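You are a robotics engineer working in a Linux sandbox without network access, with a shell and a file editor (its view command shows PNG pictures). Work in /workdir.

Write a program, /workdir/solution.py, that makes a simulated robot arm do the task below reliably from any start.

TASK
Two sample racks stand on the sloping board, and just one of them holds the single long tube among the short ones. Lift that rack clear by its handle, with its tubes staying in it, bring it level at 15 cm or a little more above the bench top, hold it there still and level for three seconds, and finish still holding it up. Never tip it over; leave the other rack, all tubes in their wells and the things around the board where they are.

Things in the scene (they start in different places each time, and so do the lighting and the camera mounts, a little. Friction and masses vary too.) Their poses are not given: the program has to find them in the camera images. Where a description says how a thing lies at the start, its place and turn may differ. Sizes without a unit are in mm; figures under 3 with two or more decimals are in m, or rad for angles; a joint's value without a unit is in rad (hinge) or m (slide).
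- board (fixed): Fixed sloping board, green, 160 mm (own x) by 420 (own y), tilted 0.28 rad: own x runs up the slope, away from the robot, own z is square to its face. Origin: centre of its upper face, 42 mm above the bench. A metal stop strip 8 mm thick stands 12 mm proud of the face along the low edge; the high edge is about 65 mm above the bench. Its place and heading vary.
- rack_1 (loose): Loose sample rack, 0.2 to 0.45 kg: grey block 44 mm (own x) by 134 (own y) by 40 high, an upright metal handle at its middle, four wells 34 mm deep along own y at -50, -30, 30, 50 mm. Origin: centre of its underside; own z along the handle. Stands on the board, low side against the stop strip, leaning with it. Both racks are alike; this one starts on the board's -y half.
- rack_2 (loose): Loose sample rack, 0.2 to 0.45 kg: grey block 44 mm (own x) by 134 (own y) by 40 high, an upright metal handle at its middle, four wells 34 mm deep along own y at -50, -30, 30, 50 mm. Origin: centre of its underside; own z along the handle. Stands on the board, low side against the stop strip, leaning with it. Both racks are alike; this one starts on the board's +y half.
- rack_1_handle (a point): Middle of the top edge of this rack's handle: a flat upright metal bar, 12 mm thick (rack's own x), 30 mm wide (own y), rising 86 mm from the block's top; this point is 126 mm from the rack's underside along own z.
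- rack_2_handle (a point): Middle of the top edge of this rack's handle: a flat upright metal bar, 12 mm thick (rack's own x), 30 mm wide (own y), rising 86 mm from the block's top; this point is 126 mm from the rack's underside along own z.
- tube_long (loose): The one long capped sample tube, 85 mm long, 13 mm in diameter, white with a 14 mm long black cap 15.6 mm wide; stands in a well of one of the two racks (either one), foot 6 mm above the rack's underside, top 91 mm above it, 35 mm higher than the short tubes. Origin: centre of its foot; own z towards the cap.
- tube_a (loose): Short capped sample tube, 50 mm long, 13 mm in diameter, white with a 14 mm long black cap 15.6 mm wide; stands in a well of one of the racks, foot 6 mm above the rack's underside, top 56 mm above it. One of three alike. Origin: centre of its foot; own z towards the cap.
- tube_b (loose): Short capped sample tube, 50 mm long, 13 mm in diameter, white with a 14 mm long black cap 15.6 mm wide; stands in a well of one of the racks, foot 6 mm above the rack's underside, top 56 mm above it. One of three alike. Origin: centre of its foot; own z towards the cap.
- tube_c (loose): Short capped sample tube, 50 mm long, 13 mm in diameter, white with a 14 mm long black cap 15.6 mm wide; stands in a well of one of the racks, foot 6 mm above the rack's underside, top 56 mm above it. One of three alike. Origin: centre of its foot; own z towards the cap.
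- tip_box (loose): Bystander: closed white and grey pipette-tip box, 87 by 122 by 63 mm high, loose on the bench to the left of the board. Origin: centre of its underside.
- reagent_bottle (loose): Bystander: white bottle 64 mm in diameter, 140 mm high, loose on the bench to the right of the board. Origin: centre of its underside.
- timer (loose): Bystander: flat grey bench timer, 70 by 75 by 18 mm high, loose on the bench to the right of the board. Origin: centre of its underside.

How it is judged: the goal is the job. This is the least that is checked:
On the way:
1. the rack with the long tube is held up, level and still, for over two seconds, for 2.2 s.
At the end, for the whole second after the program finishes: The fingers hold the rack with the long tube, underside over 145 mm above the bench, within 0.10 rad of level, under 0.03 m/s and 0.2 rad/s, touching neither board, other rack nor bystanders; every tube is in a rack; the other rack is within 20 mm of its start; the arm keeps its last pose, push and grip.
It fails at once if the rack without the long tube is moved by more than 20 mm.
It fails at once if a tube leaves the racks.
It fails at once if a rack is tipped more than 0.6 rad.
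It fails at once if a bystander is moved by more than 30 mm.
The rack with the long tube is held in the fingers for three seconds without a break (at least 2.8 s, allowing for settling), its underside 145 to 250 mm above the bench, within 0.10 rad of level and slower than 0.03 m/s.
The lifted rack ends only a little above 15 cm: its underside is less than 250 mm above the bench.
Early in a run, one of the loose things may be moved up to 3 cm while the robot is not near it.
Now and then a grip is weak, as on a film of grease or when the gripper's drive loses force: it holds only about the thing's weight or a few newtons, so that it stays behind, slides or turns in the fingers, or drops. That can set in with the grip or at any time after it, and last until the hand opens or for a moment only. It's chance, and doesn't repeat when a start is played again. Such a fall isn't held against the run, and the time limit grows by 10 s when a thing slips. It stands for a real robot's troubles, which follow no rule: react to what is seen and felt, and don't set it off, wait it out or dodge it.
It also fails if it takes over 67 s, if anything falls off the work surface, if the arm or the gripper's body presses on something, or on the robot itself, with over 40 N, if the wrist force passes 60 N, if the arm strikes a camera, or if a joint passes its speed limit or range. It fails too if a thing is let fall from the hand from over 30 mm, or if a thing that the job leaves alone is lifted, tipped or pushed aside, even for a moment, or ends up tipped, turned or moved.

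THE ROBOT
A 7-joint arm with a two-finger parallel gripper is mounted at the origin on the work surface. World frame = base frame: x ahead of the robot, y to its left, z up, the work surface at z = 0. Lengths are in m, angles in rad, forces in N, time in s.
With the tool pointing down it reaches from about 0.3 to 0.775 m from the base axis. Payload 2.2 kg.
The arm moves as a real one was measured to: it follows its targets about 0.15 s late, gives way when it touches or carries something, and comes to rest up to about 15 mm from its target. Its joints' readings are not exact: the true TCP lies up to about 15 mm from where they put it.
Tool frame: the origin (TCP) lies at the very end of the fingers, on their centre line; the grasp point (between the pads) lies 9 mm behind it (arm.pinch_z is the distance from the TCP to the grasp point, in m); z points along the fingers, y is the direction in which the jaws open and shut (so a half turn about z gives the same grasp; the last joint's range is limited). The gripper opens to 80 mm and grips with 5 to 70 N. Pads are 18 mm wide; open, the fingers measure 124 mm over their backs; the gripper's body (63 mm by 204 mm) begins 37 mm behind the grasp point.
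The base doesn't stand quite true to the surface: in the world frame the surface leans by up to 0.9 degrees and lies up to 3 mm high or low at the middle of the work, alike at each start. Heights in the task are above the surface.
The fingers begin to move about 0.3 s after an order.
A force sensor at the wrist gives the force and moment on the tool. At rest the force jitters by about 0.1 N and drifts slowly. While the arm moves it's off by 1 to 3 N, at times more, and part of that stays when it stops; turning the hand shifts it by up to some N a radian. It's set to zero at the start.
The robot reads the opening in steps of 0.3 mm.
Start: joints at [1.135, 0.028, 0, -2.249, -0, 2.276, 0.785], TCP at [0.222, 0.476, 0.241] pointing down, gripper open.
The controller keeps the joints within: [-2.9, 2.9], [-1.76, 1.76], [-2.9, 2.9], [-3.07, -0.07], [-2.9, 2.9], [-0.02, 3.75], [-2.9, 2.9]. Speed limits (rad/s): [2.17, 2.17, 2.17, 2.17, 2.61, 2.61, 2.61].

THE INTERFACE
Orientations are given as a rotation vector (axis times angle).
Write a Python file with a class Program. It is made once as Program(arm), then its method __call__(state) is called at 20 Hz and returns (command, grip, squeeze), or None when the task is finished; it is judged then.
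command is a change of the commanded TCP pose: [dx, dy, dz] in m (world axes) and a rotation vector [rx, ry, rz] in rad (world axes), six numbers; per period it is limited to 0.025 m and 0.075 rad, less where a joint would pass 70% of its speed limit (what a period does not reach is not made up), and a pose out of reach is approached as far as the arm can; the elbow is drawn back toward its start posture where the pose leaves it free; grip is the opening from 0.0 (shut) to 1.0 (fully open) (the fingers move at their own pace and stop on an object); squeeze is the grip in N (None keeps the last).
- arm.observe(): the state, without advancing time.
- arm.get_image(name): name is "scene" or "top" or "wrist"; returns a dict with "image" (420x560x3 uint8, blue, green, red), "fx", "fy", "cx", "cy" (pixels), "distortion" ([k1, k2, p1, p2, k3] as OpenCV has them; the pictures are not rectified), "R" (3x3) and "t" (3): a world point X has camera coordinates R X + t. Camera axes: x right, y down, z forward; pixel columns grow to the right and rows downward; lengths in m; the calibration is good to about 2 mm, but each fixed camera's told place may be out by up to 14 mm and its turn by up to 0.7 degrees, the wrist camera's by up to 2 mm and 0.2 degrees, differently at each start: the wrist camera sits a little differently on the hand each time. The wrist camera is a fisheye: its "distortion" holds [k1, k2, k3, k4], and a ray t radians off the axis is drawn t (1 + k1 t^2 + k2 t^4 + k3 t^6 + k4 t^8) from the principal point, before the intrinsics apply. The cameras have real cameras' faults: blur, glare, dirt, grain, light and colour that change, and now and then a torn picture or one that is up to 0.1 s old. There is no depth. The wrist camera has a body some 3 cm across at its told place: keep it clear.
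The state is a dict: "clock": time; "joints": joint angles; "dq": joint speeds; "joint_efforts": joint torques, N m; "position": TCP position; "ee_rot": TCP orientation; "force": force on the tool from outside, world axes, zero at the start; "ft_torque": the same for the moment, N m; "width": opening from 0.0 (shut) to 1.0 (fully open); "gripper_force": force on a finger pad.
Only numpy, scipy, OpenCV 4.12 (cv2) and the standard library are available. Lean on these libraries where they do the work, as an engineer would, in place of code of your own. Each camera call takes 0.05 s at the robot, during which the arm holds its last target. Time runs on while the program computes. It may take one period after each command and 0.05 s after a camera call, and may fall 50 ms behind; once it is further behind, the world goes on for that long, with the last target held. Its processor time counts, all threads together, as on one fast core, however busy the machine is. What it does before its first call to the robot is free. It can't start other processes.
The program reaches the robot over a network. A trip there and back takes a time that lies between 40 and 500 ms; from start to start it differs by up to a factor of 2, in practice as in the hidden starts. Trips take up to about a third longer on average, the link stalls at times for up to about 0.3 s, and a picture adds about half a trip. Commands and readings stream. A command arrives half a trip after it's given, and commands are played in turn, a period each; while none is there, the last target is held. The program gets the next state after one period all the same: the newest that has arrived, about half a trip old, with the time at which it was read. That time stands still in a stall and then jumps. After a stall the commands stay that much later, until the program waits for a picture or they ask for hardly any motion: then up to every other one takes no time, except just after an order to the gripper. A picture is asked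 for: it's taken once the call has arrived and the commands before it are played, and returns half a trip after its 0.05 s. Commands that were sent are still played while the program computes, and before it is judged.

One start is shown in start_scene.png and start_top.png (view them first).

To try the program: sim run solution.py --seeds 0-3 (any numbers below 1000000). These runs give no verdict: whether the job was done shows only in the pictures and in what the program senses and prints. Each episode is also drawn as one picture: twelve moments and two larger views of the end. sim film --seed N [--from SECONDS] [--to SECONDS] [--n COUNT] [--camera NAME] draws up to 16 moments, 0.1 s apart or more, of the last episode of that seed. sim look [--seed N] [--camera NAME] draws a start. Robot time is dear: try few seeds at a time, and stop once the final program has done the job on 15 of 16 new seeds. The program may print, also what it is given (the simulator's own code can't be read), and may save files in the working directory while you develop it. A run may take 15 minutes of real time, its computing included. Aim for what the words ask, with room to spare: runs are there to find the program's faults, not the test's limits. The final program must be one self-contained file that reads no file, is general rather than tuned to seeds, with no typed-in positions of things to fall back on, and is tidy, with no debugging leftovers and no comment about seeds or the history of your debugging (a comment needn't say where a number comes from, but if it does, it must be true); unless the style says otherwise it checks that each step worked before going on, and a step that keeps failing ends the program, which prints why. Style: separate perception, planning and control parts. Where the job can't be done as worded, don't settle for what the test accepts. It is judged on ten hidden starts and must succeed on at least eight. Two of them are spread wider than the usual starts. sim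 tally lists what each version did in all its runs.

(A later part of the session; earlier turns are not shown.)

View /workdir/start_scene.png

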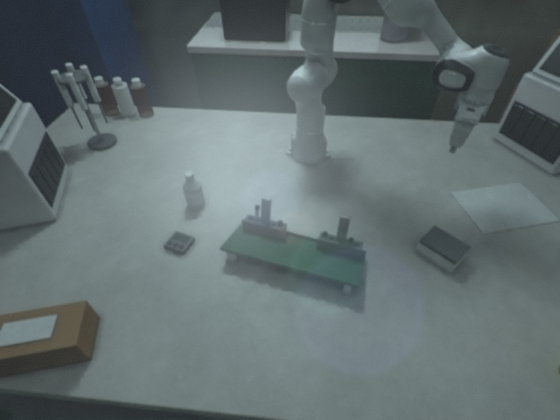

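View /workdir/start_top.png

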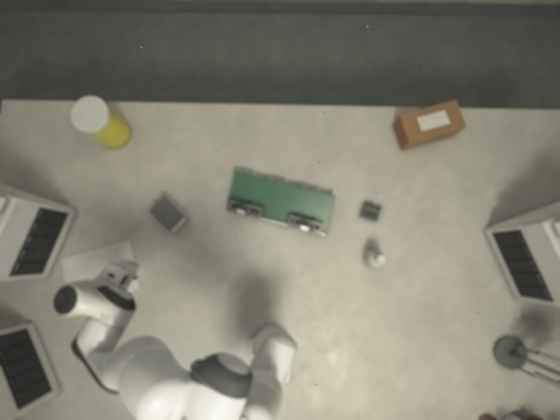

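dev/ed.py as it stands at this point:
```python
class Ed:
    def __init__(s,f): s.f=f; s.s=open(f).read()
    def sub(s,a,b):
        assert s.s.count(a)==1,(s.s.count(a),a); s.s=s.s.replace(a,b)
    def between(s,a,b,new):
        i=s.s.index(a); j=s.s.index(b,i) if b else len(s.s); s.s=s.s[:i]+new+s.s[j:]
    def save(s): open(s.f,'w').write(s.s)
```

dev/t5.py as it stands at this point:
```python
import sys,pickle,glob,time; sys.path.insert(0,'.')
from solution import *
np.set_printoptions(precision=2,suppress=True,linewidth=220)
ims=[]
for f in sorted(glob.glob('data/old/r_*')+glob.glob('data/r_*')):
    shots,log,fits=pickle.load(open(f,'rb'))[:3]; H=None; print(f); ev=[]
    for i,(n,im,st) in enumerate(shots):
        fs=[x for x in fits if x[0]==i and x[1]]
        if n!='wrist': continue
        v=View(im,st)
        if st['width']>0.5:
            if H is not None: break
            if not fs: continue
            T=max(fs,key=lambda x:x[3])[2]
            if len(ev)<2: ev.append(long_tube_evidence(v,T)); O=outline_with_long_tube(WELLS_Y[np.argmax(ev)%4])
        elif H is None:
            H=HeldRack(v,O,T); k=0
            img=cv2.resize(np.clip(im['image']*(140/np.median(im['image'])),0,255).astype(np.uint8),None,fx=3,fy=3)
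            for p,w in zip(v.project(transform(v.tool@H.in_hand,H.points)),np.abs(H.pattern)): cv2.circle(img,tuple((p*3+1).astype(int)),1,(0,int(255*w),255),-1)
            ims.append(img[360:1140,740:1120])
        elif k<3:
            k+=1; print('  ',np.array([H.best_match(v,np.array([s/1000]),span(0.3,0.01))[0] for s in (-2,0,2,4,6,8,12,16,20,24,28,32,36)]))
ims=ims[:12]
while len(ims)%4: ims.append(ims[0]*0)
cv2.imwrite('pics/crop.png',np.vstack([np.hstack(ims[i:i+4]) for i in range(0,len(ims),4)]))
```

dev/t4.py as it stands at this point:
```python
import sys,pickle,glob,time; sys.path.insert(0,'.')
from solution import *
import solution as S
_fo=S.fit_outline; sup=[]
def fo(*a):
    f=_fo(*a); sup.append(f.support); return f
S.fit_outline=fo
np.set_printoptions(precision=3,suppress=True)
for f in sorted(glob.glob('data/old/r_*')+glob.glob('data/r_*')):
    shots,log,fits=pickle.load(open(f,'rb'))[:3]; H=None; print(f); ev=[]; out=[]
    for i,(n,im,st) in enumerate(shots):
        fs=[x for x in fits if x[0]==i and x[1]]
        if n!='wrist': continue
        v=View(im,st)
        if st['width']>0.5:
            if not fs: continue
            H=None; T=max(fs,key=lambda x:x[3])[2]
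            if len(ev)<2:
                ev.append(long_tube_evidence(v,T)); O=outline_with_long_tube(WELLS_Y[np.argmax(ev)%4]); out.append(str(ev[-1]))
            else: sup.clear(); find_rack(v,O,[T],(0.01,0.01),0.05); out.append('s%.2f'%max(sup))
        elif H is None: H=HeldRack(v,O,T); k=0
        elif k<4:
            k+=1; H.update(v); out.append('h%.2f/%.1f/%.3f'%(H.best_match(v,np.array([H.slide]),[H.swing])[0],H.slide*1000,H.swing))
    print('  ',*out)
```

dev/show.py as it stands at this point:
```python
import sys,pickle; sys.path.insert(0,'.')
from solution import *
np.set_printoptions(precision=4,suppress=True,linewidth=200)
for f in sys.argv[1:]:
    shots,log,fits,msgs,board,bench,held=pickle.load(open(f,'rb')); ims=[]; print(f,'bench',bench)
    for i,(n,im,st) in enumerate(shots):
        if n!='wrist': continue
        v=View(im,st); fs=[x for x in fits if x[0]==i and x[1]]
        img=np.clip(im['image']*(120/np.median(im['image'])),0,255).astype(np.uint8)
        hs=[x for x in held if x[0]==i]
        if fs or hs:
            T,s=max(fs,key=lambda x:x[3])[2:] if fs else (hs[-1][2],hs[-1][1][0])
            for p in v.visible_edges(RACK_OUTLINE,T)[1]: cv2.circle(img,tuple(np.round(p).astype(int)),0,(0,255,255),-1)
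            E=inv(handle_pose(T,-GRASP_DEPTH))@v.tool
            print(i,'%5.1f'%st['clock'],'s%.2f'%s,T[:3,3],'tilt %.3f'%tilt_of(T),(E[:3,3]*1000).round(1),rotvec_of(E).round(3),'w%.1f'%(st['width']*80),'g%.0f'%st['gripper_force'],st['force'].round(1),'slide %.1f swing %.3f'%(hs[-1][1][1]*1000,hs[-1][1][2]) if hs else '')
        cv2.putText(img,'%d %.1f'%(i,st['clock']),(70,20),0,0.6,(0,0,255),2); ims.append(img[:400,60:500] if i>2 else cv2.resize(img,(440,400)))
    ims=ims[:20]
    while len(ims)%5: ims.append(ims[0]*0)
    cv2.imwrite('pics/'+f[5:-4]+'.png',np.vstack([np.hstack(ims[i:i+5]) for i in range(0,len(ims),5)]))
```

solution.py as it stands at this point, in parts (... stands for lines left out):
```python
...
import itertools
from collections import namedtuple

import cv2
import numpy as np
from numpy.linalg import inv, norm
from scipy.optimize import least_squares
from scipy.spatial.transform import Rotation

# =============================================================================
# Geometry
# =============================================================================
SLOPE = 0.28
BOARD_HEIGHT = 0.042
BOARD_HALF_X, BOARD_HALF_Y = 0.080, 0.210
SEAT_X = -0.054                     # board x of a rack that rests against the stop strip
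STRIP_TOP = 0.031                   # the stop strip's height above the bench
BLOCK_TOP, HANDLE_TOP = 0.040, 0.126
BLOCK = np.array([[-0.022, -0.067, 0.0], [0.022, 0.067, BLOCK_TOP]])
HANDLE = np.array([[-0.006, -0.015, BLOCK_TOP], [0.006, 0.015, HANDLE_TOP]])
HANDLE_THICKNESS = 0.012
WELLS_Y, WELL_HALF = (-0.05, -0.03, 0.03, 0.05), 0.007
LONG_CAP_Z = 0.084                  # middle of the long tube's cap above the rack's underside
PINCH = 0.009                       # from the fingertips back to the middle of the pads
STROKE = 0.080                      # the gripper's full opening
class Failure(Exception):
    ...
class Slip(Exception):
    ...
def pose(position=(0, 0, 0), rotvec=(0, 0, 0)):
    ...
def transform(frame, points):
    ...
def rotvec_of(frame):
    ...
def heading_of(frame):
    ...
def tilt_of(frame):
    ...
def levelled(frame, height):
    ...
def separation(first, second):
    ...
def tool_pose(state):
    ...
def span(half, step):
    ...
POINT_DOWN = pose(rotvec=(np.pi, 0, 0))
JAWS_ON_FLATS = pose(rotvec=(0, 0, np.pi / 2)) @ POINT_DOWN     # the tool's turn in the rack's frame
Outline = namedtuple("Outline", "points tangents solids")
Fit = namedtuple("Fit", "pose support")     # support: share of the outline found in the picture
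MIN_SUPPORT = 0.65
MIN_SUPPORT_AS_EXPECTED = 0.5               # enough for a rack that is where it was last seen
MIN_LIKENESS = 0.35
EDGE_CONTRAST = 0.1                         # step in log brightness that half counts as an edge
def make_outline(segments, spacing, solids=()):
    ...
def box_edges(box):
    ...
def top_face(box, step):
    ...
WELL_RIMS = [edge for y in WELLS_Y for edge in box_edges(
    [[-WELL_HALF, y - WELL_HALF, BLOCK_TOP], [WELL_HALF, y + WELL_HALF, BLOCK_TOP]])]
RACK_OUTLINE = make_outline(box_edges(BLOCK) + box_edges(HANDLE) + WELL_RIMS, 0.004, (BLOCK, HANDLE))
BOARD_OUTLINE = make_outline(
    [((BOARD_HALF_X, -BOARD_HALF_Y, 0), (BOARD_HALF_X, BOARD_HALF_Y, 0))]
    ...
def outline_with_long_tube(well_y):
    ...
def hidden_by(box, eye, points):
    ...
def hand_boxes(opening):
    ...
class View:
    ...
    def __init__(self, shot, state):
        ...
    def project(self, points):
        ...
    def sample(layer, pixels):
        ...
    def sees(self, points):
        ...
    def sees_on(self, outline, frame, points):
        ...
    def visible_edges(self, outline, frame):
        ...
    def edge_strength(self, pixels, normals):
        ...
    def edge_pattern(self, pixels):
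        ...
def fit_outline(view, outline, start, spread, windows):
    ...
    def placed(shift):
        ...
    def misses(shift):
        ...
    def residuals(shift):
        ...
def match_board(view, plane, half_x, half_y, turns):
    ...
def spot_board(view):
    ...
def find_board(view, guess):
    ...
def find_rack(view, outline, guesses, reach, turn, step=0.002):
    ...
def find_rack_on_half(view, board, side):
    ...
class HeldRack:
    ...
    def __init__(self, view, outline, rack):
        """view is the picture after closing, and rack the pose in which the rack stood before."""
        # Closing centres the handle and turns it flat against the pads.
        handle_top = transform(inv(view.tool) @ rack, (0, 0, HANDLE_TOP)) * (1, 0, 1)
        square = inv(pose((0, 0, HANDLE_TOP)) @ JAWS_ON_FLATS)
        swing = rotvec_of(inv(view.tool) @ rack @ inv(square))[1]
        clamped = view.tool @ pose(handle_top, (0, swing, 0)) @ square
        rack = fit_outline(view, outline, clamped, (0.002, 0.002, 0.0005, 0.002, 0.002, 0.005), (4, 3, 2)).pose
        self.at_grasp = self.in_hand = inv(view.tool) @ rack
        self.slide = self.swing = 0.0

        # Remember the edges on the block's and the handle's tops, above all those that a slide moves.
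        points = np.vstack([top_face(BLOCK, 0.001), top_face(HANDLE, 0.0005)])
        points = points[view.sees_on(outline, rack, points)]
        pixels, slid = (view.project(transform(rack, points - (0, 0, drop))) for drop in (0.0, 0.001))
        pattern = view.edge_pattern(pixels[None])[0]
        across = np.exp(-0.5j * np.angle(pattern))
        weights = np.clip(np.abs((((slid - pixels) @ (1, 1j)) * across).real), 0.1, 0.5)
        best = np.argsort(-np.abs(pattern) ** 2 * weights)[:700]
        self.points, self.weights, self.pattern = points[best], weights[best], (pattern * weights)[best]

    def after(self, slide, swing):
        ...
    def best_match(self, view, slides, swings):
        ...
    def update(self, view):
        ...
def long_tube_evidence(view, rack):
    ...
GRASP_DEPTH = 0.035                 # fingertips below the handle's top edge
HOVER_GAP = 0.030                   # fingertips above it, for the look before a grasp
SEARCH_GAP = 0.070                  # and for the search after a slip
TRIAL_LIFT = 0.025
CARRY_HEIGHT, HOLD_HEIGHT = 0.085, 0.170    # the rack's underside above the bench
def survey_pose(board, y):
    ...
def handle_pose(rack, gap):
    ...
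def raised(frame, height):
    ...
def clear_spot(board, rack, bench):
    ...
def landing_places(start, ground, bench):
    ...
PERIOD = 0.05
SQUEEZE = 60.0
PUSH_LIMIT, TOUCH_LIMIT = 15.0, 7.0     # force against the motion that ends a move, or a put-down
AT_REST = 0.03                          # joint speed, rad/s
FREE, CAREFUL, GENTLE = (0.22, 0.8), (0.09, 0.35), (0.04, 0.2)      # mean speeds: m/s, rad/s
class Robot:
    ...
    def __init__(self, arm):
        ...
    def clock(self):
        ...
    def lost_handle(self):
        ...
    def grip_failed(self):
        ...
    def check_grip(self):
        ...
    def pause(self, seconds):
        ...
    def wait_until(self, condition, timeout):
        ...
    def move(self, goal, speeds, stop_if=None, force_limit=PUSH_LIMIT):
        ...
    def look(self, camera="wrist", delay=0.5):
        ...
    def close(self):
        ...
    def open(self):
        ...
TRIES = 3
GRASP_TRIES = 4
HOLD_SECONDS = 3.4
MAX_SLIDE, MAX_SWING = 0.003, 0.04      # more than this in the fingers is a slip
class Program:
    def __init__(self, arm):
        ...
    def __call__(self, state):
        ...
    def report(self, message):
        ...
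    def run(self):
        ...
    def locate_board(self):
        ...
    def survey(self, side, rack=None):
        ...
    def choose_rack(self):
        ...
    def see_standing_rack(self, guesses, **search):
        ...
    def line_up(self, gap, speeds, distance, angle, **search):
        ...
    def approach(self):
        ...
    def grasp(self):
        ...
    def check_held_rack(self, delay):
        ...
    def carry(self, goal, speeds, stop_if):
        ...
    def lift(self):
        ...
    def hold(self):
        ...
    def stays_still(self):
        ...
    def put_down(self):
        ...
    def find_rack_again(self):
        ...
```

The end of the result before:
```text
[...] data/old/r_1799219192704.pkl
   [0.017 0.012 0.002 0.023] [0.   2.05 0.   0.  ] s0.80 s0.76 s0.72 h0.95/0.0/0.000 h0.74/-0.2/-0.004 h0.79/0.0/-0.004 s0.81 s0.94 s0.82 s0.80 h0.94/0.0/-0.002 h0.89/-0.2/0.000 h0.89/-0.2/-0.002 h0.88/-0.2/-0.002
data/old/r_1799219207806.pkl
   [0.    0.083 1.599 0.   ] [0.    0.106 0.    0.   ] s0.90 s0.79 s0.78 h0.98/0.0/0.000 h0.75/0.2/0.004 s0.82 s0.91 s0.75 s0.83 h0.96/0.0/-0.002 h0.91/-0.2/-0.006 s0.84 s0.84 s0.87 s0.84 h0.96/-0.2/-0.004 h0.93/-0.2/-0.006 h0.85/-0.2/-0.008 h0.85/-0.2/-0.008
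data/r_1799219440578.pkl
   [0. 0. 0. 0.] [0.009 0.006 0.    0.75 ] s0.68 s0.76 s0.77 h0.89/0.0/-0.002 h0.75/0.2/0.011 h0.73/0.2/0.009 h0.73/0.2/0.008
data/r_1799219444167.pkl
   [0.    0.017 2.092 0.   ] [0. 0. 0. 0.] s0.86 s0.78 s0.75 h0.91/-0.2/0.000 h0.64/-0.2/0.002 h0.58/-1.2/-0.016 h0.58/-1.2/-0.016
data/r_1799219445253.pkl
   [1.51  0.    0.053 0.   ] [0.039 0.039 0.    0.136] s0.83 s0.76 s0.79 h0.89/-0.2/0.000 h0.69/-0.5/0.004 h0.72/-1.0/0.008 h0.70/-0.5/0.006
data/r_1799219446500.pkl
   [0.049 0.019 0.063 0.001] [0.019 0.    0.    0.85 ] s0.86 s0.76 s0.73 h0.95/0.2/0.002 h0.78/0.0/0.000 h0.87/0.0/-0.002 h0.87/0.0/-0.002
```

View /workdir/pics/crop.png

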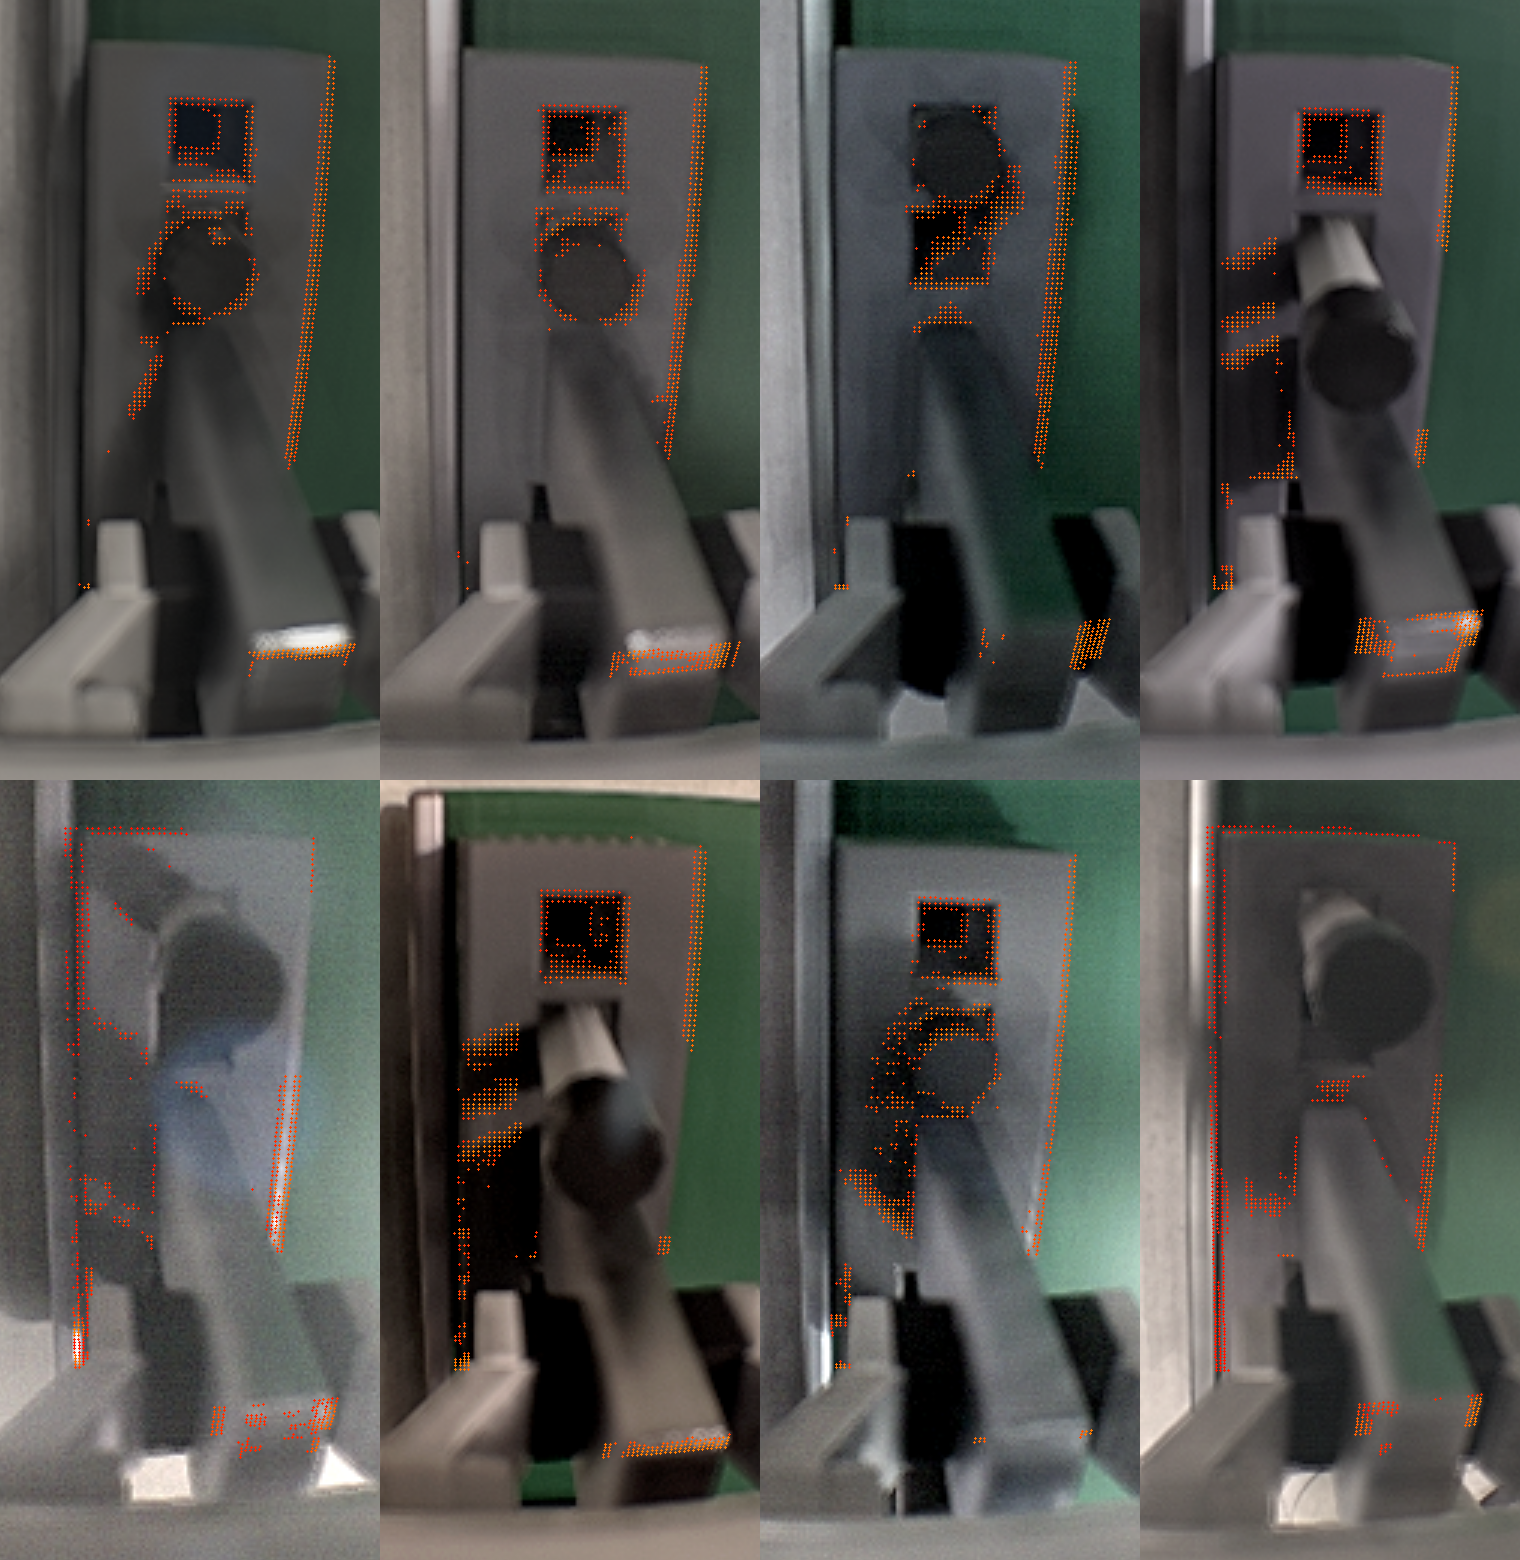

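```bash
cd /workdir; python3 - <<'E'
import sys; sys.path.insert(0,'dev')
from ed import Ed
e=Ed('solution.py')
e.between("        # Remember the edges","        best = np.argsort",'''        # Remember how the top edges look, each weighted by how far a small slide or swing moves it.
        points = np.vstack([top_face(BLOCK, 0.001), top_face(HANDLE, 0.0005)])
        points = points[view.sees_on(outline, rack, points) & (KDTree(outline.points).query(points)[0] < 0.0025)]
        pixels, slid, swung = (view.project(transform(rack, points + shift)) @ (1, 1j)
                               for shift in ((0, 0, 0), (0, 0, -0.001), (0, 0.00015, 0)))
        pattern = view.edge_pattern(view.project(transform(rack, points))[None])[0]
        across = np.exp(-0.5j * np.angle(pattern))
        weights = np.minimum(np.hypot(((slid - pixels) * across).real, ((swung - pixels) * across).real), 0.5)
''')
e.sub("[:700]","[:600]")
e.sub("from scipy.spatial.transform","from scipy.spatial import KDTree\nfrom scipy.spatial.transform")
e.save()
E
python3 dev/t5.py; python3 dev/t4.py; mv data/r_* data/old/
python3 dev/mk.py '("open",5.6,1)'; cp dev/run.py dev/runA.py
python3 dev/mk.py '("open",6.5,4)'; cp dev/run.py dev/runB.py
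python3 dev/mk.py '("open",0.0,12)'; cp dev/run.py dev/runC.py
python3 dev/mk.py '("weak",4.0,1000)'; cp dev/run.py dev/runD.py
sim run dev/runA.py --seeds 26; sim run dev/runB.py --seeds 40;  sim run dev/runC.py --seeds 41; sim run dev/runD.py --seeds 19;python3 dev/show.py data/r_*
```

```text
data/old/r_1799219164937.pkl
   [0.82 0.99 0.8  0.72 0.57 0.49 0.46 0.32 0.3  0.28 0.27 0.27 0.25]
   [0.71 0.83 0.74 0.66 0.54 0.48 0.47 0.35 0.3  0.3  0.32 0.32 0.3 ]
   [0.71 0.86 0.76 0.68 0.58 0.48 0.47 0.35 0.33 0.33 0.34 0.32 0.31]
data/old/r_1799219168315.pkl
   [0.87 0.99 0.85 0.73 0.62 0.51 0.41 0.4  0.27 0.2  0.18 0.22 0.26]
   [0.72 0.89 0.81 0.7  0.61 0.52 0.36 0.35 0.3  0.22 0.21 0.19 0.17]
   [0.79 0.9  0.79 0.69 0.6  0.5  0.43 0.45 0.38 0.32 0.28 0.31 0.24]
data/old/r_1799219192704.pkl
   [0.83 0.95 0.88 0.76 0.67 0.58 0.44 0.42 0.25 0.19 0.25 0.31 0.26]
   [0.68 0.79 0.71 0.6  0.52 0.51 0.43 0.38 0.27 0.18 0.13 0.07 0.1 ]
   [0.78 0.84 0.72 0.64 0.63 0.61 0.38 0.37 0.31 0.25 0.12 0.16 0.23]
data/old/r_1799219207806.pkl
   [0.77 0.98 0.72 0.71 0.62 0.55 0.53 0.43 0.28 0.13 0.2  0.25 0.24]
   [0.71 0.88 0.73 0.6  0.54 0.48 0.43 0.37 0.33 0.26 0.26 0.24 0.26]
data/r_1799219440578.pkl
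   [0.62 0.87 0.63 0.46 0.49 0.46 0.51 0.41 0.31 0.3  0.18 0.21 0.27]
   [0.53 0.74 0.66 0.49 0.41 0.37 0.45 0.3  0.27 0.26 0.17 0.18 0.18]
   [0.52 0.72 0.61 0.46 0.4  0.37 0.41 0.3  0.2  0.12 0.15 0.13 0.17]
data/r_1799219444167.pkl
   [ 0.74  0.9   0.72  0.6   0.47  0.37  0.29  0.16  0.08  0.01  0.   -0.    0.08]
   [0.65 0.76 0.61 0.54 0.41 0.42 0.3  0.2  0.16 0.13 0.1  0.04 0.07]
   [0.65 0.71 0.58 0.51 0.38 0.36 0.3  0.21 0.2  0.21 0.13 0.14 0.13]
data/r_1799219445253.pkl
   [0.86 0.92 0.87 0.76 0.64 0.54 0.46 0.34 0.28 0.22 0.22 0.22 0.24]
   [0.78 0.8  0.76 0.69 0.6  0.49 0.36 0.3  0.24 0.22 0.22 0.31 0.34]
   [0.76 0.79 0.74 0.68 0.59 0.5  0.35 0.33 0.27 0.21 0.22 0.31 0.29]
data/r_1799219446500.pkl
   [0.85 0.95 0.83 0.63 0.57 0.52 0.43 0.38 0.26 0.26 0.33 0.27 0.29]
   [0.7  0.79 0.69 0.66 0.65 0.56 0.48 0.4  0.27 0.35 0.38 0.35 0.32]
   [0.8  0.87 0.78 0.68 0.59 0.55 0.48 0.38 0.26 0.33 0.38 0.35 0.35]
data/old/r_1799219164937.pkl
   [1.452 0.    0.01  0.011] [0.    0.001 0.    0.008] s0.83 s0.73 h0.99/0.0/0.000 h0.86/0.8/-0.002 h0.87/0.2/-0.002 h0.87/0.2/-0.002
data/old/r_1799219168315.pkl
   [1.674 0.    0.    0.   ] [0.01  0.001 0.008 0.   ] s0.85 s0.77 s0.82 h0.99/0.0/0.000 h0.90/0.5/0.002 h0.90/0.2/-0.002 h0.90/0.2/-0.002
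data/old/r_1799219192704.pkl
   [0.017 0.012 0.002 0.023] [0.   2.05 0.   0.  ] s0.80 s0.76 s0.72 h0.95/0.0/0.000 h0.79/0.0/-0.002 h0.84/0.0/-0.004 s0.81 s0.94 s0.82 s0.80 h0.95/0.0/-0.002 h0.91/-0.2/0.000 h0.90/-0.2/0.000 h0.90/-0.2/0.000
data/old/r_1799219207806.pkl
   [0.    0.083 1.599 0.   ] [0.    0.106 0.    0.   ] s0.90 s0.79 s0.78 h0.98/0.0/0.000 h0.88/0.2/0.004 s0.82 s0.91 s0.75 s0.83 h0.96/0.0/0.000 h0.91/0.0/-0.002 s0.84 s0.84 s0.87 s0.84 h0.95/-0.2/-0.004 h0.91/0.0/-0.002 h0.90/0.0/-0.004 h0.90/0.0/-0.004
data/r_1799219440578.pkl
   [0. 0. 0. 0.] [0.009 0.006 0.    0.75 ] s0.68 s0.76 s0.77 h0.87/0.0/-0.002 h0.76/0.5/0.013 h0.73/0.2/0.011 h0.73/0.5/0.015
data/r_1799219444167.pkl
   [0.    0.017 2.092 0.   ] [0. 0. 0. 0.] s0.86 s0.78 s0.75 h0.91/-0.2/0.000 h0.77/-0.2/0.002 h0.73/-0.5/0.001 h0.72/-0.5/0.001
data/r_1799219445253.pkl
   [1.51  0.    0.053 0.   ] [0.039 0.039 0.    0.136] s0.83 s0.76 s0.79 h0.92/0.0/0.000 h0.80/-0.5/0.002 h0.80/-0.5/0.004 h0.79/-0.5/0.004
data/r_1799219446500.pkl
   [0.049 0.019 0.063 0.001] [0.019 0.    0.    0.85 ] s0.86 s0.76 s0.73 h0.96/0.2/0.002 h0.80/-0.2/-0.015 h0.88/-0.2/-0.015 h0.88/-0.2/-0.015
seed 26: ran (32.45 s, 3.8 s of it while the program computed)
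  peaks (forces smoothed over 0.04 s; joint_speed as a share of its limit): {'wrist_N': 10.33, 'joint_speed': 0.57}
  printed:
      7.1 s  the long tube is on the board's -y half (evidence 0.85 against 0.06)
     16.4 s  grasped the handle
     23.5 s  slip: the handle is not between the pads
     30.3 s  stopped: the rack is not standing upright anywhere near where it slipped
    data/r_1799219633484.pkl
seed 26 drawn, picture: /workdir/pics/film_15_26.png
1 run
seed 40: ran (32.73 s, 4.28 s of it while the program computed)
  peaks (forces smoothed over 0.04 s; joint_speed as a share of its limit): {'wrist_N': 3.86, 'joint_speed': 0.33}
  printed:
      6.8 s  the long tube is on the board's -y half (evidence 2.07 against 0.01)
     15.1 s  grasped the handle
     23.6 s  slip: the handle is not between the pads
     30.5 s  stopped: the rack is not standing upright anywhere near where it slipped
    data/r_1799219682806.pkl
seed 40 drawn, picture: /workdir/pics/film_16_40.png
1 run
seed 41: ran (38.97 s, 2.12 s of it while the program computed)
  peaks (forces smoothed over 0.04 s; joint_speed as a share of its limit): {'wrist_N': 10.46, 'joint_speed': 0.56}
  printed:
      7.4 s  the long tube is on the board's -y half (evidence 1.44 against 0.06)
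     16.0 s  grasped the handle
     17.6 s  slip: the rack slid 9 mm and swung 0.07 rad
     27.7 s  grasped the handle
     37.4 s  held for 3.4 s at 170 mm, 0.005 rad from level
    data/r_1799219742732.pkl
seed 41 drawn, picture: /workdir/pics/film_17_41.png
1 run
seed 19: ran (50.25 s, 2.66 s of it while the program computed)
  peaks (forces smoothed over 0.04 s; joint_speed as a share of its limit): {'wrist_N': 11.19, 'joint_speed': 0.42}
  printed:
      7.2 s  the long tube is on the board's +y half (evidence 1.51 against 0.14)
     16.6 s  grasped the handle
     21.2 s  slip: the grip has lost its force
     39.3 s  grasped the handle
     48.7 s  held for 3.4 s at 168 mm, 0.004 rad from level
    data/r_1799219813581.pkl
seed 19 drawn, picture: /workdir/pics/film_18_19.png
1 run
data/r_1799219633484.pkl bench 0.005027832696822006
2   4.4 s0.91 [ 0.5113 -0.0369  0.0349] tilt 0.288 [-23.2  38.2 -96. ] [ 0.218 -0.228  1.522] w80.1 g0 [-0.1  0.1 -0.2] 
4   7.1 s0.94 [ 0.4249 -0.2407  0.0335] tilt 0.290 [-16.5  50.9 -93.3] [ 0.226 -0.236  1.586] w80.1 g0 [0. 0. 0.] 
6  10.7 s0.86 [ 0.4288 -0.2402  0.0355] tilt 0.296 [ -1.5  -0.2 -60.2] [ 0.047 -0.003  0.009] w80.1 g0 [ 0.1  0.  -0.1] 
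8  13.0 s0.73 [ 0.4312 -0.2389  0.0348] tilt 0.294 [-0.5 -5.5 -2.6] [-0.008  0.018 -0.017] w80.1 g0 [ 0.1 -0.1 -0. ] 
9  14.2 s0.75 [ 0.4304 -0.2392  0.0347] tilt 0.294 [ 0.2  1.2 -3.6] [-0.008 -0.007  0.008] w80.1 g0 [ 0.1  0.  -0. ] 
11  16.4 s0.85 [ 0.4322 -0.2403  0.0355] tilt 0.299 [ 0.3 -0.1 -3. ] [-0.001 -0.008 -0.002] w11.4 g60 [-6.   3.3  7.5] 
12  17.9 s0.95 [ 0.4364 -0.2428  0.0522] tilt 0.309 [ 0.3 -0.1 -3.2] [-0.001 -0.012 -0.002] w11.4 g60 [ 0.1 -0.  -4.1] slide 0.2 swing 0.004
13  20.0 s0.77 [ 0.3594 -0.1619  0.0915] tilt 0.003 [ 0.4 -0.1 -3. ] [-0.001  0.003 -0.002] w11.4 g60 [ 0.1 -0.1 -4. ] slide 0.0 swing -0.011
14  21.9 s0.86 [ 0.3574 -0.1605  0.174 ] tilt 0.006 [ 0.4 -0.1 -2.7] [-0.001  0.001 -0.002] w11.4 g60 [ 0.2 -0.1 -4.1] slide -0.2 swing -0.009
15  22.5 s0.86 [ 0.3574 -0.1604  0.174 ] tilt 0.006 [ 0.4 -0.1 -2.7] [-0.001  0.    -0.002] w11.4 g60 [ 0.3 -0.1 -4. ] slide -0.2 swing -0.008
16  23.0 s0.86 [ 0.3574 -0.1605  0.174 ] tilt 0.006 [ 0.4 -0.1 -2.7] [-0.001  0.001 -0.002] w11.4 g60 [ 0.1 -0.1 -4. ] slide -0.2 swing -0.009
18  26.3 s0.39 [ 0.4252 -0.2475  0.034 ] tilt 0.306 [ 53.4 -43.4 -99.7] [0.333 0.004 0.007] w80.1 g0 [-0.1  0.  -0.1] 
19  27.3 s0.38 [ 0.4253 -0.2476  0.0339] tilt 0.306 [ 53.5 -43.5 -99.7] [0.333 0.004 0.008] w80.1 g0 [ 0.   0.1 -0.1] 
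20  29.2 s0.32 [ 0.4289 -0.2112  0.0306] tilt 0.290 [ 17.   -8.6 -90.5] [ 0.292 -0.019 -0.143] w80.1 g0 [ 0.  -0.  -0.1] 
21  30.3 s0.33 [ 0.4282 -0.2145  0.031 ] tilt 0.290 [ 20.4  -9.3 -90.3] [ 0.292 -0.014 -0.112] w80.1 g0 [-0.  -0.  -0.1] 
data/r_1799219682806.pkl bench 0.006687073747520297
2   4.3 s0.94 [0.6372 0.1595 0.0357] tilt 0.292 [-49.7  50.9 -89. ] [ 0.223 -0.208  1.563] w80.1 g0 [ 0.1 -0.1 -0.1] 
4   6.8 s0.92 [ 0.5266 -0.0134  0.0332] tilt 0.293 [-32.7  49.3 -96.7] [ 0.242 -0.279  1.597] w80.1 g0 [ 0.2 -0.2  0.1] 
5  10.1 s0.83 [ 0.528  -0.012   0.0348] tilt 0.301 [ -0.6   1.6 -59.7] [0.033 0.004 0.   ] w80.1 g0 [-0.1 -0.   0. ] 
6  11.9 s0.76 [ 0.5278 -0.0107  0.0348] tilt 0.298 [-5.  -2.1 -2.7] [-0.005  0.002 -0.019] w80.1 g0 [-0.3 -0.1 -0.1] 
7  13.2 s0.84 [ 0.5276 -0.0108  0.0347] tilt 0.296 [-0.7 -0.  -2.5] [-0.012  0.004 -0.019] w80.1 g0 [-0.2  0.  -0.2] 
8  15.1 s0.82 [ 0.5289 -0.0116  0.0353] tilt 0.309 [-0.9  0.5 -2.5] [-0.001  0.003  0.005] w11.4 g60 [-0.8 -0.2  0.3] 
9  16.7 s0.97 [ 0.5359 -0.0079  0.0533] tilt 0.307 [-0.9  0.5 -2.3] [-0.001  0.007  0.005] w11.4 g60 [ 0.  -0.1 -2.9] slide -0.2 swing -0.004
10  18.7 s0.80 [0.4643 0.0595 0.0909] tilt 0.014 [-0.9  0.5 -2.8] [-0.001  0.001  0.005] w11.4 g60 [-0.  -0.2 -3.1] slide 0.2 swing 0.002
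11  20.7 s0.82 [0.4656 0.0614 0.1779] tilt 0.012 [-0.8  0.5 -2. ] [-0.001  0.011  0.005] w11.4 g60 [-0.  -0.2 -2.9] slide -0.5 swing -0.008
12  21.3 s0.81 [0.4655 0.0613 0.1779] tilt 0.014 [-0.8  0.5 -2. ] [-0.001  0.013  0.005] w11.4 g60 [-0.1 -0.1 -2.9] slide -0.5 swing -0.010
13  21.8 s0.81 [0.4656 0.0614 0.1779] tilt 0.012 [-0.8  0.5 -2. ] [-0.001  0.011  0.005] w11.4 g60 [-0.  -0.1 -2.9] slide -0.5 swing -0.008
14  22.4 s0.82 [0.4655 0.0613 0.1779] tilt 0.014 [-0.8  0.5 -2. ] [-0.001  0.013  0.005] w11.4 g60 [-0.  -0.2 -2.8] slide -0.5 swing -0.010
15  23.1 s0.82 [0.4656 0.0614 0.1779] tilt 0.012 [-0.8  0.5 -2. ] [-0.001  0.011  0.005] w11.4 g60 [-0.1 -0.2 -2.9] slide -0.5 swing -0.008
17  26.2 s0.37 [ 0.5162 -0.0308  0.0361] tilt 0.293 [ 49.4 -44.2 -97.8] [ 0.314 -0.021 -0.013] w80.1 g0 [-0.2 -0.2 -0.2] 
18  27.3 s0.37 [ 0.5156 -0.0314  0.035 ] tilt 0.308 [ 51.1 -40.1 -99.3] [ 0.329 -0.019  0.003] w80.1 g0 [-0.1 -0.2 -0. ] 
19  29.3 s0.36 [ 0.5148 -0.0123  0.0297] tilt 0.297 [ 32.7  -8.6 -92.9] [ 0.301 -0.031 -0.169] w80.1 g0 [-0.1 -0.1  0. ] 
20  30.5 s0.38 [ 0.5148 -0.0124  0.0295] tilt 0.298 [ 32.8  -8.5 -93.1] [ 0.302 -0.031 -0.169] w80.1 g0 [ 0.  -0.3  0.1] 
data/r_1799219742732.pkl bench 0.0037411976935154134
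3   4.5 s0.94 [0.4515 0.1926 0.0355] tilt 0.280 [  2.1  35.6 -96.8] [ 0.24  -0.213  1.553] w80.1 g0 [-0.1 -0.1  0.1] 
5   7.4 s0.92 [0.5729 0.0091 0.0369] tilt 0.276 [-15.5  51.9 -86.1] [ 0.195 -0.199  1.555] w80.1 g0 [-0.1 -0.1  0. ] 
6  10.6 s0.83 [0.5726 0.0133 0.0385] tilt 0.283 [ -2.6  -1.2 -62.7] [ 0.053 -0.003  0.004] w80.1 g0 [-0.  -0.3  0.1] 
7  12.5 s0.79 [0.5732 0.0143 0.0383] tilt 0.288 [ 3.4 -3.9 -3.6] [-0.002 -0.004  0.005] w80.1 g0 [-0.2 -0.1 -0.1] 
8  13.9 s0.81 [0.5732 0.0145 0.0384] tilt 0.291 [ 1.1 -0.  -2.2] [-0.007 -0.002  0.014] w80.1 g0 [-0.1 -0.2  0.1] 
9  16.0 s0.70 [0.5736 0.0146 0.039 ] tilt 0.298 [ 0.6 -0.  -1.8] [-0.     0.001  0.003] w11.4 g60 [-1.2 -0.5  0.2] 
10  17.6 s0.39 [0.5803 0.0218 0.0505] tilt 0.310 [ -0.   -0.  -10.9] [-0.    -0.072  0.003] w11.8 g59 [-0.1 -0.2 -2.6] slide 9.0 swing 0.073
11  19.2 s0.80 [0.5746 0.0187 0.0394] tilt 0.289 [ -0.2  -0.  -18.9] [-0.    -0.089  0.003] w11.4 g60 [-0.7 -1.7  9.2] slide 17.0 swing 0.090
12  22.1 s0.85 [0.5722 0.0134 0.0397] tilt 0.294 [  1.9  -6.  -97.9] [ 0.017 -0.014  0.007] w80.1 g0 [ 0.1 -0.3 -0.1] 
13  23.7 s0.88 [0.5719 0.014  0.0391] tilt 0.292 [  0.5  -1.9 -64.9] [ 0.009  0.011 -0.004] w80.1 g0 [ 0.  -0.2 -0.1] 
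14  25.6 s0.82 [0.5728 0.0153 0.0383] tilt 0.293 [ 0.5 -0.4 -1. ] [0.002 0.001 0.005] w80.1 g0 [ 0.1 -0.1 -0. ] 
15  27.7 s0.77 [0.5727 0.0154 0.0388] tilt 0.295 [ 0.3 -0.3 -0.7] [-0.001  0.007  0.004] w11.4 g60 [-0.3 -0.4 -2.1] 
16  29.3 s0.91 [0.5822 0.0153 0.0596] tilt 0.317 [ 0.3 -0.3 -0.7] [-0.001  0.003  0.004] w11.4 g60 [-0.1 -0.1 -3.3] slide 0.0 swing 0.004
17  31.5 s0.77 [0.4678 0.0044 0.0886] tilt 0.013 [ 0.3 -0.3 -1. ] [-0.001  0.005  0.004] w11.4 g60 [-0.  -0.3 -3.1] slide 0.2 swing 0.002
18  33.5 s0.80 [0.4648 0.0034 0.1739] tilt 0.005 [ 0.3 -0.3 -1.2] [-0.001  0.005  0.004] w11.4 g60 [-0.1 -0.4 -3.1] slide 0.5 swing 0.002
19  34.2 s0.80 [0.4647 0.0035 0.1739] tilt 0.004 [ 0.3 -0.3 -1.2] [-0.001  0.003  0.004] w11.4 g60 [-0.1 -0.3 -3.2] slide 0.5 swing 0.004
20  34.8 s0.80 [0.4647 0.0035 0.1739] tilt 0.004 [ 0.3 -0.3 -1.2] [-0.001  0.003  0.004] w11.4 g60 [-0.1 -0.3 -3.1] slide 0.5 swing 0.004
21  35.5 s0.80 [0.4647 0.0035 0.1739] tilt 0.004 [ 0.3 -0.3 -1.2] [-0.001  0.003  0.004] w11.4 g60 [-0.  -0.4 -3.2] slide 0.5 swing 0.004
22  36.1 s0.80 [0.4647 0.0035 0.1739] tilt 0.004 [ 0.3 -0.3 -1.2] [-0.001  0.003  0.004] w11.4 g60 [-0.2 -0.3 -3.2] slide 0.5 swing 0.004
23  36.7 s0.80 [0.4647 0.0035 0.1739] tilt 0.004 [ 0.3 -0.3 -1.2] [-0.001  0.003  0.004] w11.4 g60 [-0.  -0.4 -3.2] slide 0.5 swing 0.004
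24  37.4 s0.80 [0.4647 0.0035 0.1739] tilt 0.004 [ 0.3 -0.3 -1.2] [-0.001  0.003  0.004] w11.4 g60 [-0.  -0.3 -3.1] slide 0.5 swing 0.004
data/r_1799219813581.pkl bench 0.0068148848909261595
2   4.7 s0.89 [0.6032 0.1985 0.0384] tilt 0.290 [  1.8  39.6 -89.3] [ 0.236 -0.194  1.494] w80.1 g0 [ 0.  0. -0.] 
3   7.2 s0.96 [0.4765 0.0433 0.0346] tilt 0.291 [-24.4  47.5 -96.5] [ 0.221 -0.283  1.59 ] w80.1 g0 [ 0.  -0.2 -0.2] 
4  10.7 s0.80 [0.6051 0.1992 0.0406] tilt 0.303 [ -4.7  -1.7 -63.4] [ 0.042 -0.004 -0.006] w80.1 g0 [-0.2  0.  -0.2] 
5  12.8 s0.77 [0.6046 0.2007 0.0406] tilt 0.309 [1.3 2.8 1.5] [ 0.009 -0.004 -0.029] w80.1 g0 [-0.1  0.1 -0.2] 
6  14.2 s0.72 [0.6048 0.2008 0.0406] tilt 0.311 [ 2.5  2.3 -0.2] [-0.003 -0.008 -0.002] w80.1 g0 [-0.1  0.1 -0.2] 
7  16.6 s0.73 [0.606  0.1994 0.0408] tilt 0.322 [ 2.6  0.6 -0.5] [-0.    -0.008 -0.006] w11.4 g59 [-0.6  1.1 -1.5] 
8  18.5 s0.92 [0.612  0.2039 0.0585] tilt 0.322 [ 2.6  0.6 -0.7] [-0.    -0.006 -0.006] w11.4 g59 [ 0.   0.  -4.4] slide 0.2 swing -0.002
9  20.7 s0.78 [0.5102 0.2239 0.0917] tilt 0.015 [ 2.6  0.6 -0.5] [-0.    -0.01  -0.006] w11.4 g59 [ 0.2  0.1 -4.4] slide 0.0 swing 0.002
10  22.7 s0.72 [0.5038 0.2247 0.0568] tilt 0.007 [2.5 0.6 1.8] [-0.    -0.023 -0.006] w11.8 g5 [ 0.  -0.1 -4.6] slide -2.3 swing 0.015
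11  25.2 s0.75 [0.503  0.2265 0.0145] tilt 0.027 [2.1 0.6 3.3] [-0.001 -0.057 -0.006] w11.8 g5 [-1.  -0.5  0.5] slide -3.8 swing 0.049
12  26.7 s0.62 [0.5084 0.2292 0.0141] tilt 0.022 [2.2 0.6 3.5] [-0.001 -0.048 -0.006] w12.1 g5 [-3.8 -1.  10.2] slide -4.0 swing 0.040
13  28.2 s0.40 [ 0.4911  0.2082 -0.0224] tilt 0.217 [  4.2   0.6 -26.1] [ 0.     0.174 -0.006] w12.1 g5 [-2.9  0.4  9.4] slide 25.5 swing -0.182
14  31.5 s0.84 [0.5093 0.225  0.0092] tilt 0.009 [  2.6   2.5 -91.7] [-0.002 -0.017 -0.008] w80.1 g0 [0.2 0.1 0.1] 
15  33.6 s0.80 [0.5094 0.2257 0.0097] tilt 0.013 [ -1.4   2.1 -62.9] [ 0.002 -0.02   0.001] w80.1 g0 [ 0.  -0.  -0.2] 
16  35.6 s0.81 [0.5091 0.2266 0.0092] tilt 0.022 [-1.8  2.7 -0.7] [ 0.004 -0.001  0.002] w80.1 g0 [ 0.   0.1 -0. ] 
17  37.1 s0.77 [0.5091 0.2265 0.0093] tilt 0.024 [ 0.1 -0.1 -0.8] [0.006 0.003 0.002] w80.1 g0 [-0.  -0.1  0.1] 
18  39.3 s0.76 [0.5089 0.2267 0.0097] tilt 0.020 [ 0.1 -0.3 -0.5] [0.002 0.003 0.001] w11.4 g60 [-0.3 -0.6  0. ] 
19  41.1 s0.94 [0.5172 0.2305 0.0287] tilt 0.044 [ 0.1 -0.3 -0.5] [0.002 0.005 0.001] w11.4 g60 [ 0.  -0.  -4.2] slide 0.0 swing -0.002
20  43.0 s0.93 [0.5073 0.2243 0.0943] tilt 0.012 [ 0.1 -0.3 -0.5] [0.002 0.005 0.001] w11.4 g60 [ 0.2 -0.  -4. ] slide 0.0 swing -0.002
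21  45.0 s0.92 [0.5094 0.2263 0.1747] tilt 0.004 [ 0.1 -0.3 -0.5] [0.002 0.005 0.001] w11.4 g60 [ 0.1 -0.  -4.2] slide 0.0 swing -0.002
22  45.8 s0.92 [0.5095 0.2264 0.1747] tilt 0.004 [ 0.1 -0.3 -0.5] [0.002 0.003 0.001] w11.4 g60 [ 0.1  0.  -4.2] slide 0.0 swing 0.000
23  46.5 s0.92 [0.5095 0.2264 0.1747] tilt 0.004 [ 0.1 -0.3 -0.5] [0.002 0.003 0.001] w11.4 g60 [ 0.   0.1 -4.2] slide 0.0 swing 0.000
24  47.2 s0.93 [0.5095 0.2264 0.1747] tilt 0.004 [ 0.1 -0.3 -0.5] [0.002 0.003 0.001] w11.4 g60 [ 0.   0.  -4.1] slide 0.0 swing 0.000
25  47.9 s0.92 [0.5094 0.2263 0.1744] tilt 0.004 [ 0.1 -0.3 -0.7] [0.002 0.005 0.001] w11.4 g60 [-0.1  0.  -4.1] slide 0.2 swing -0.002
26  48.7 s0.92 [0.5095 0.2264 0.1744] tilt 0.004 [ 0.1 -0.3 -0.7] [0.002 0.003 0.001] w11.4 g60 [ 0.1 -0.1 -4.2] slide 0.2 swing 0.000
```

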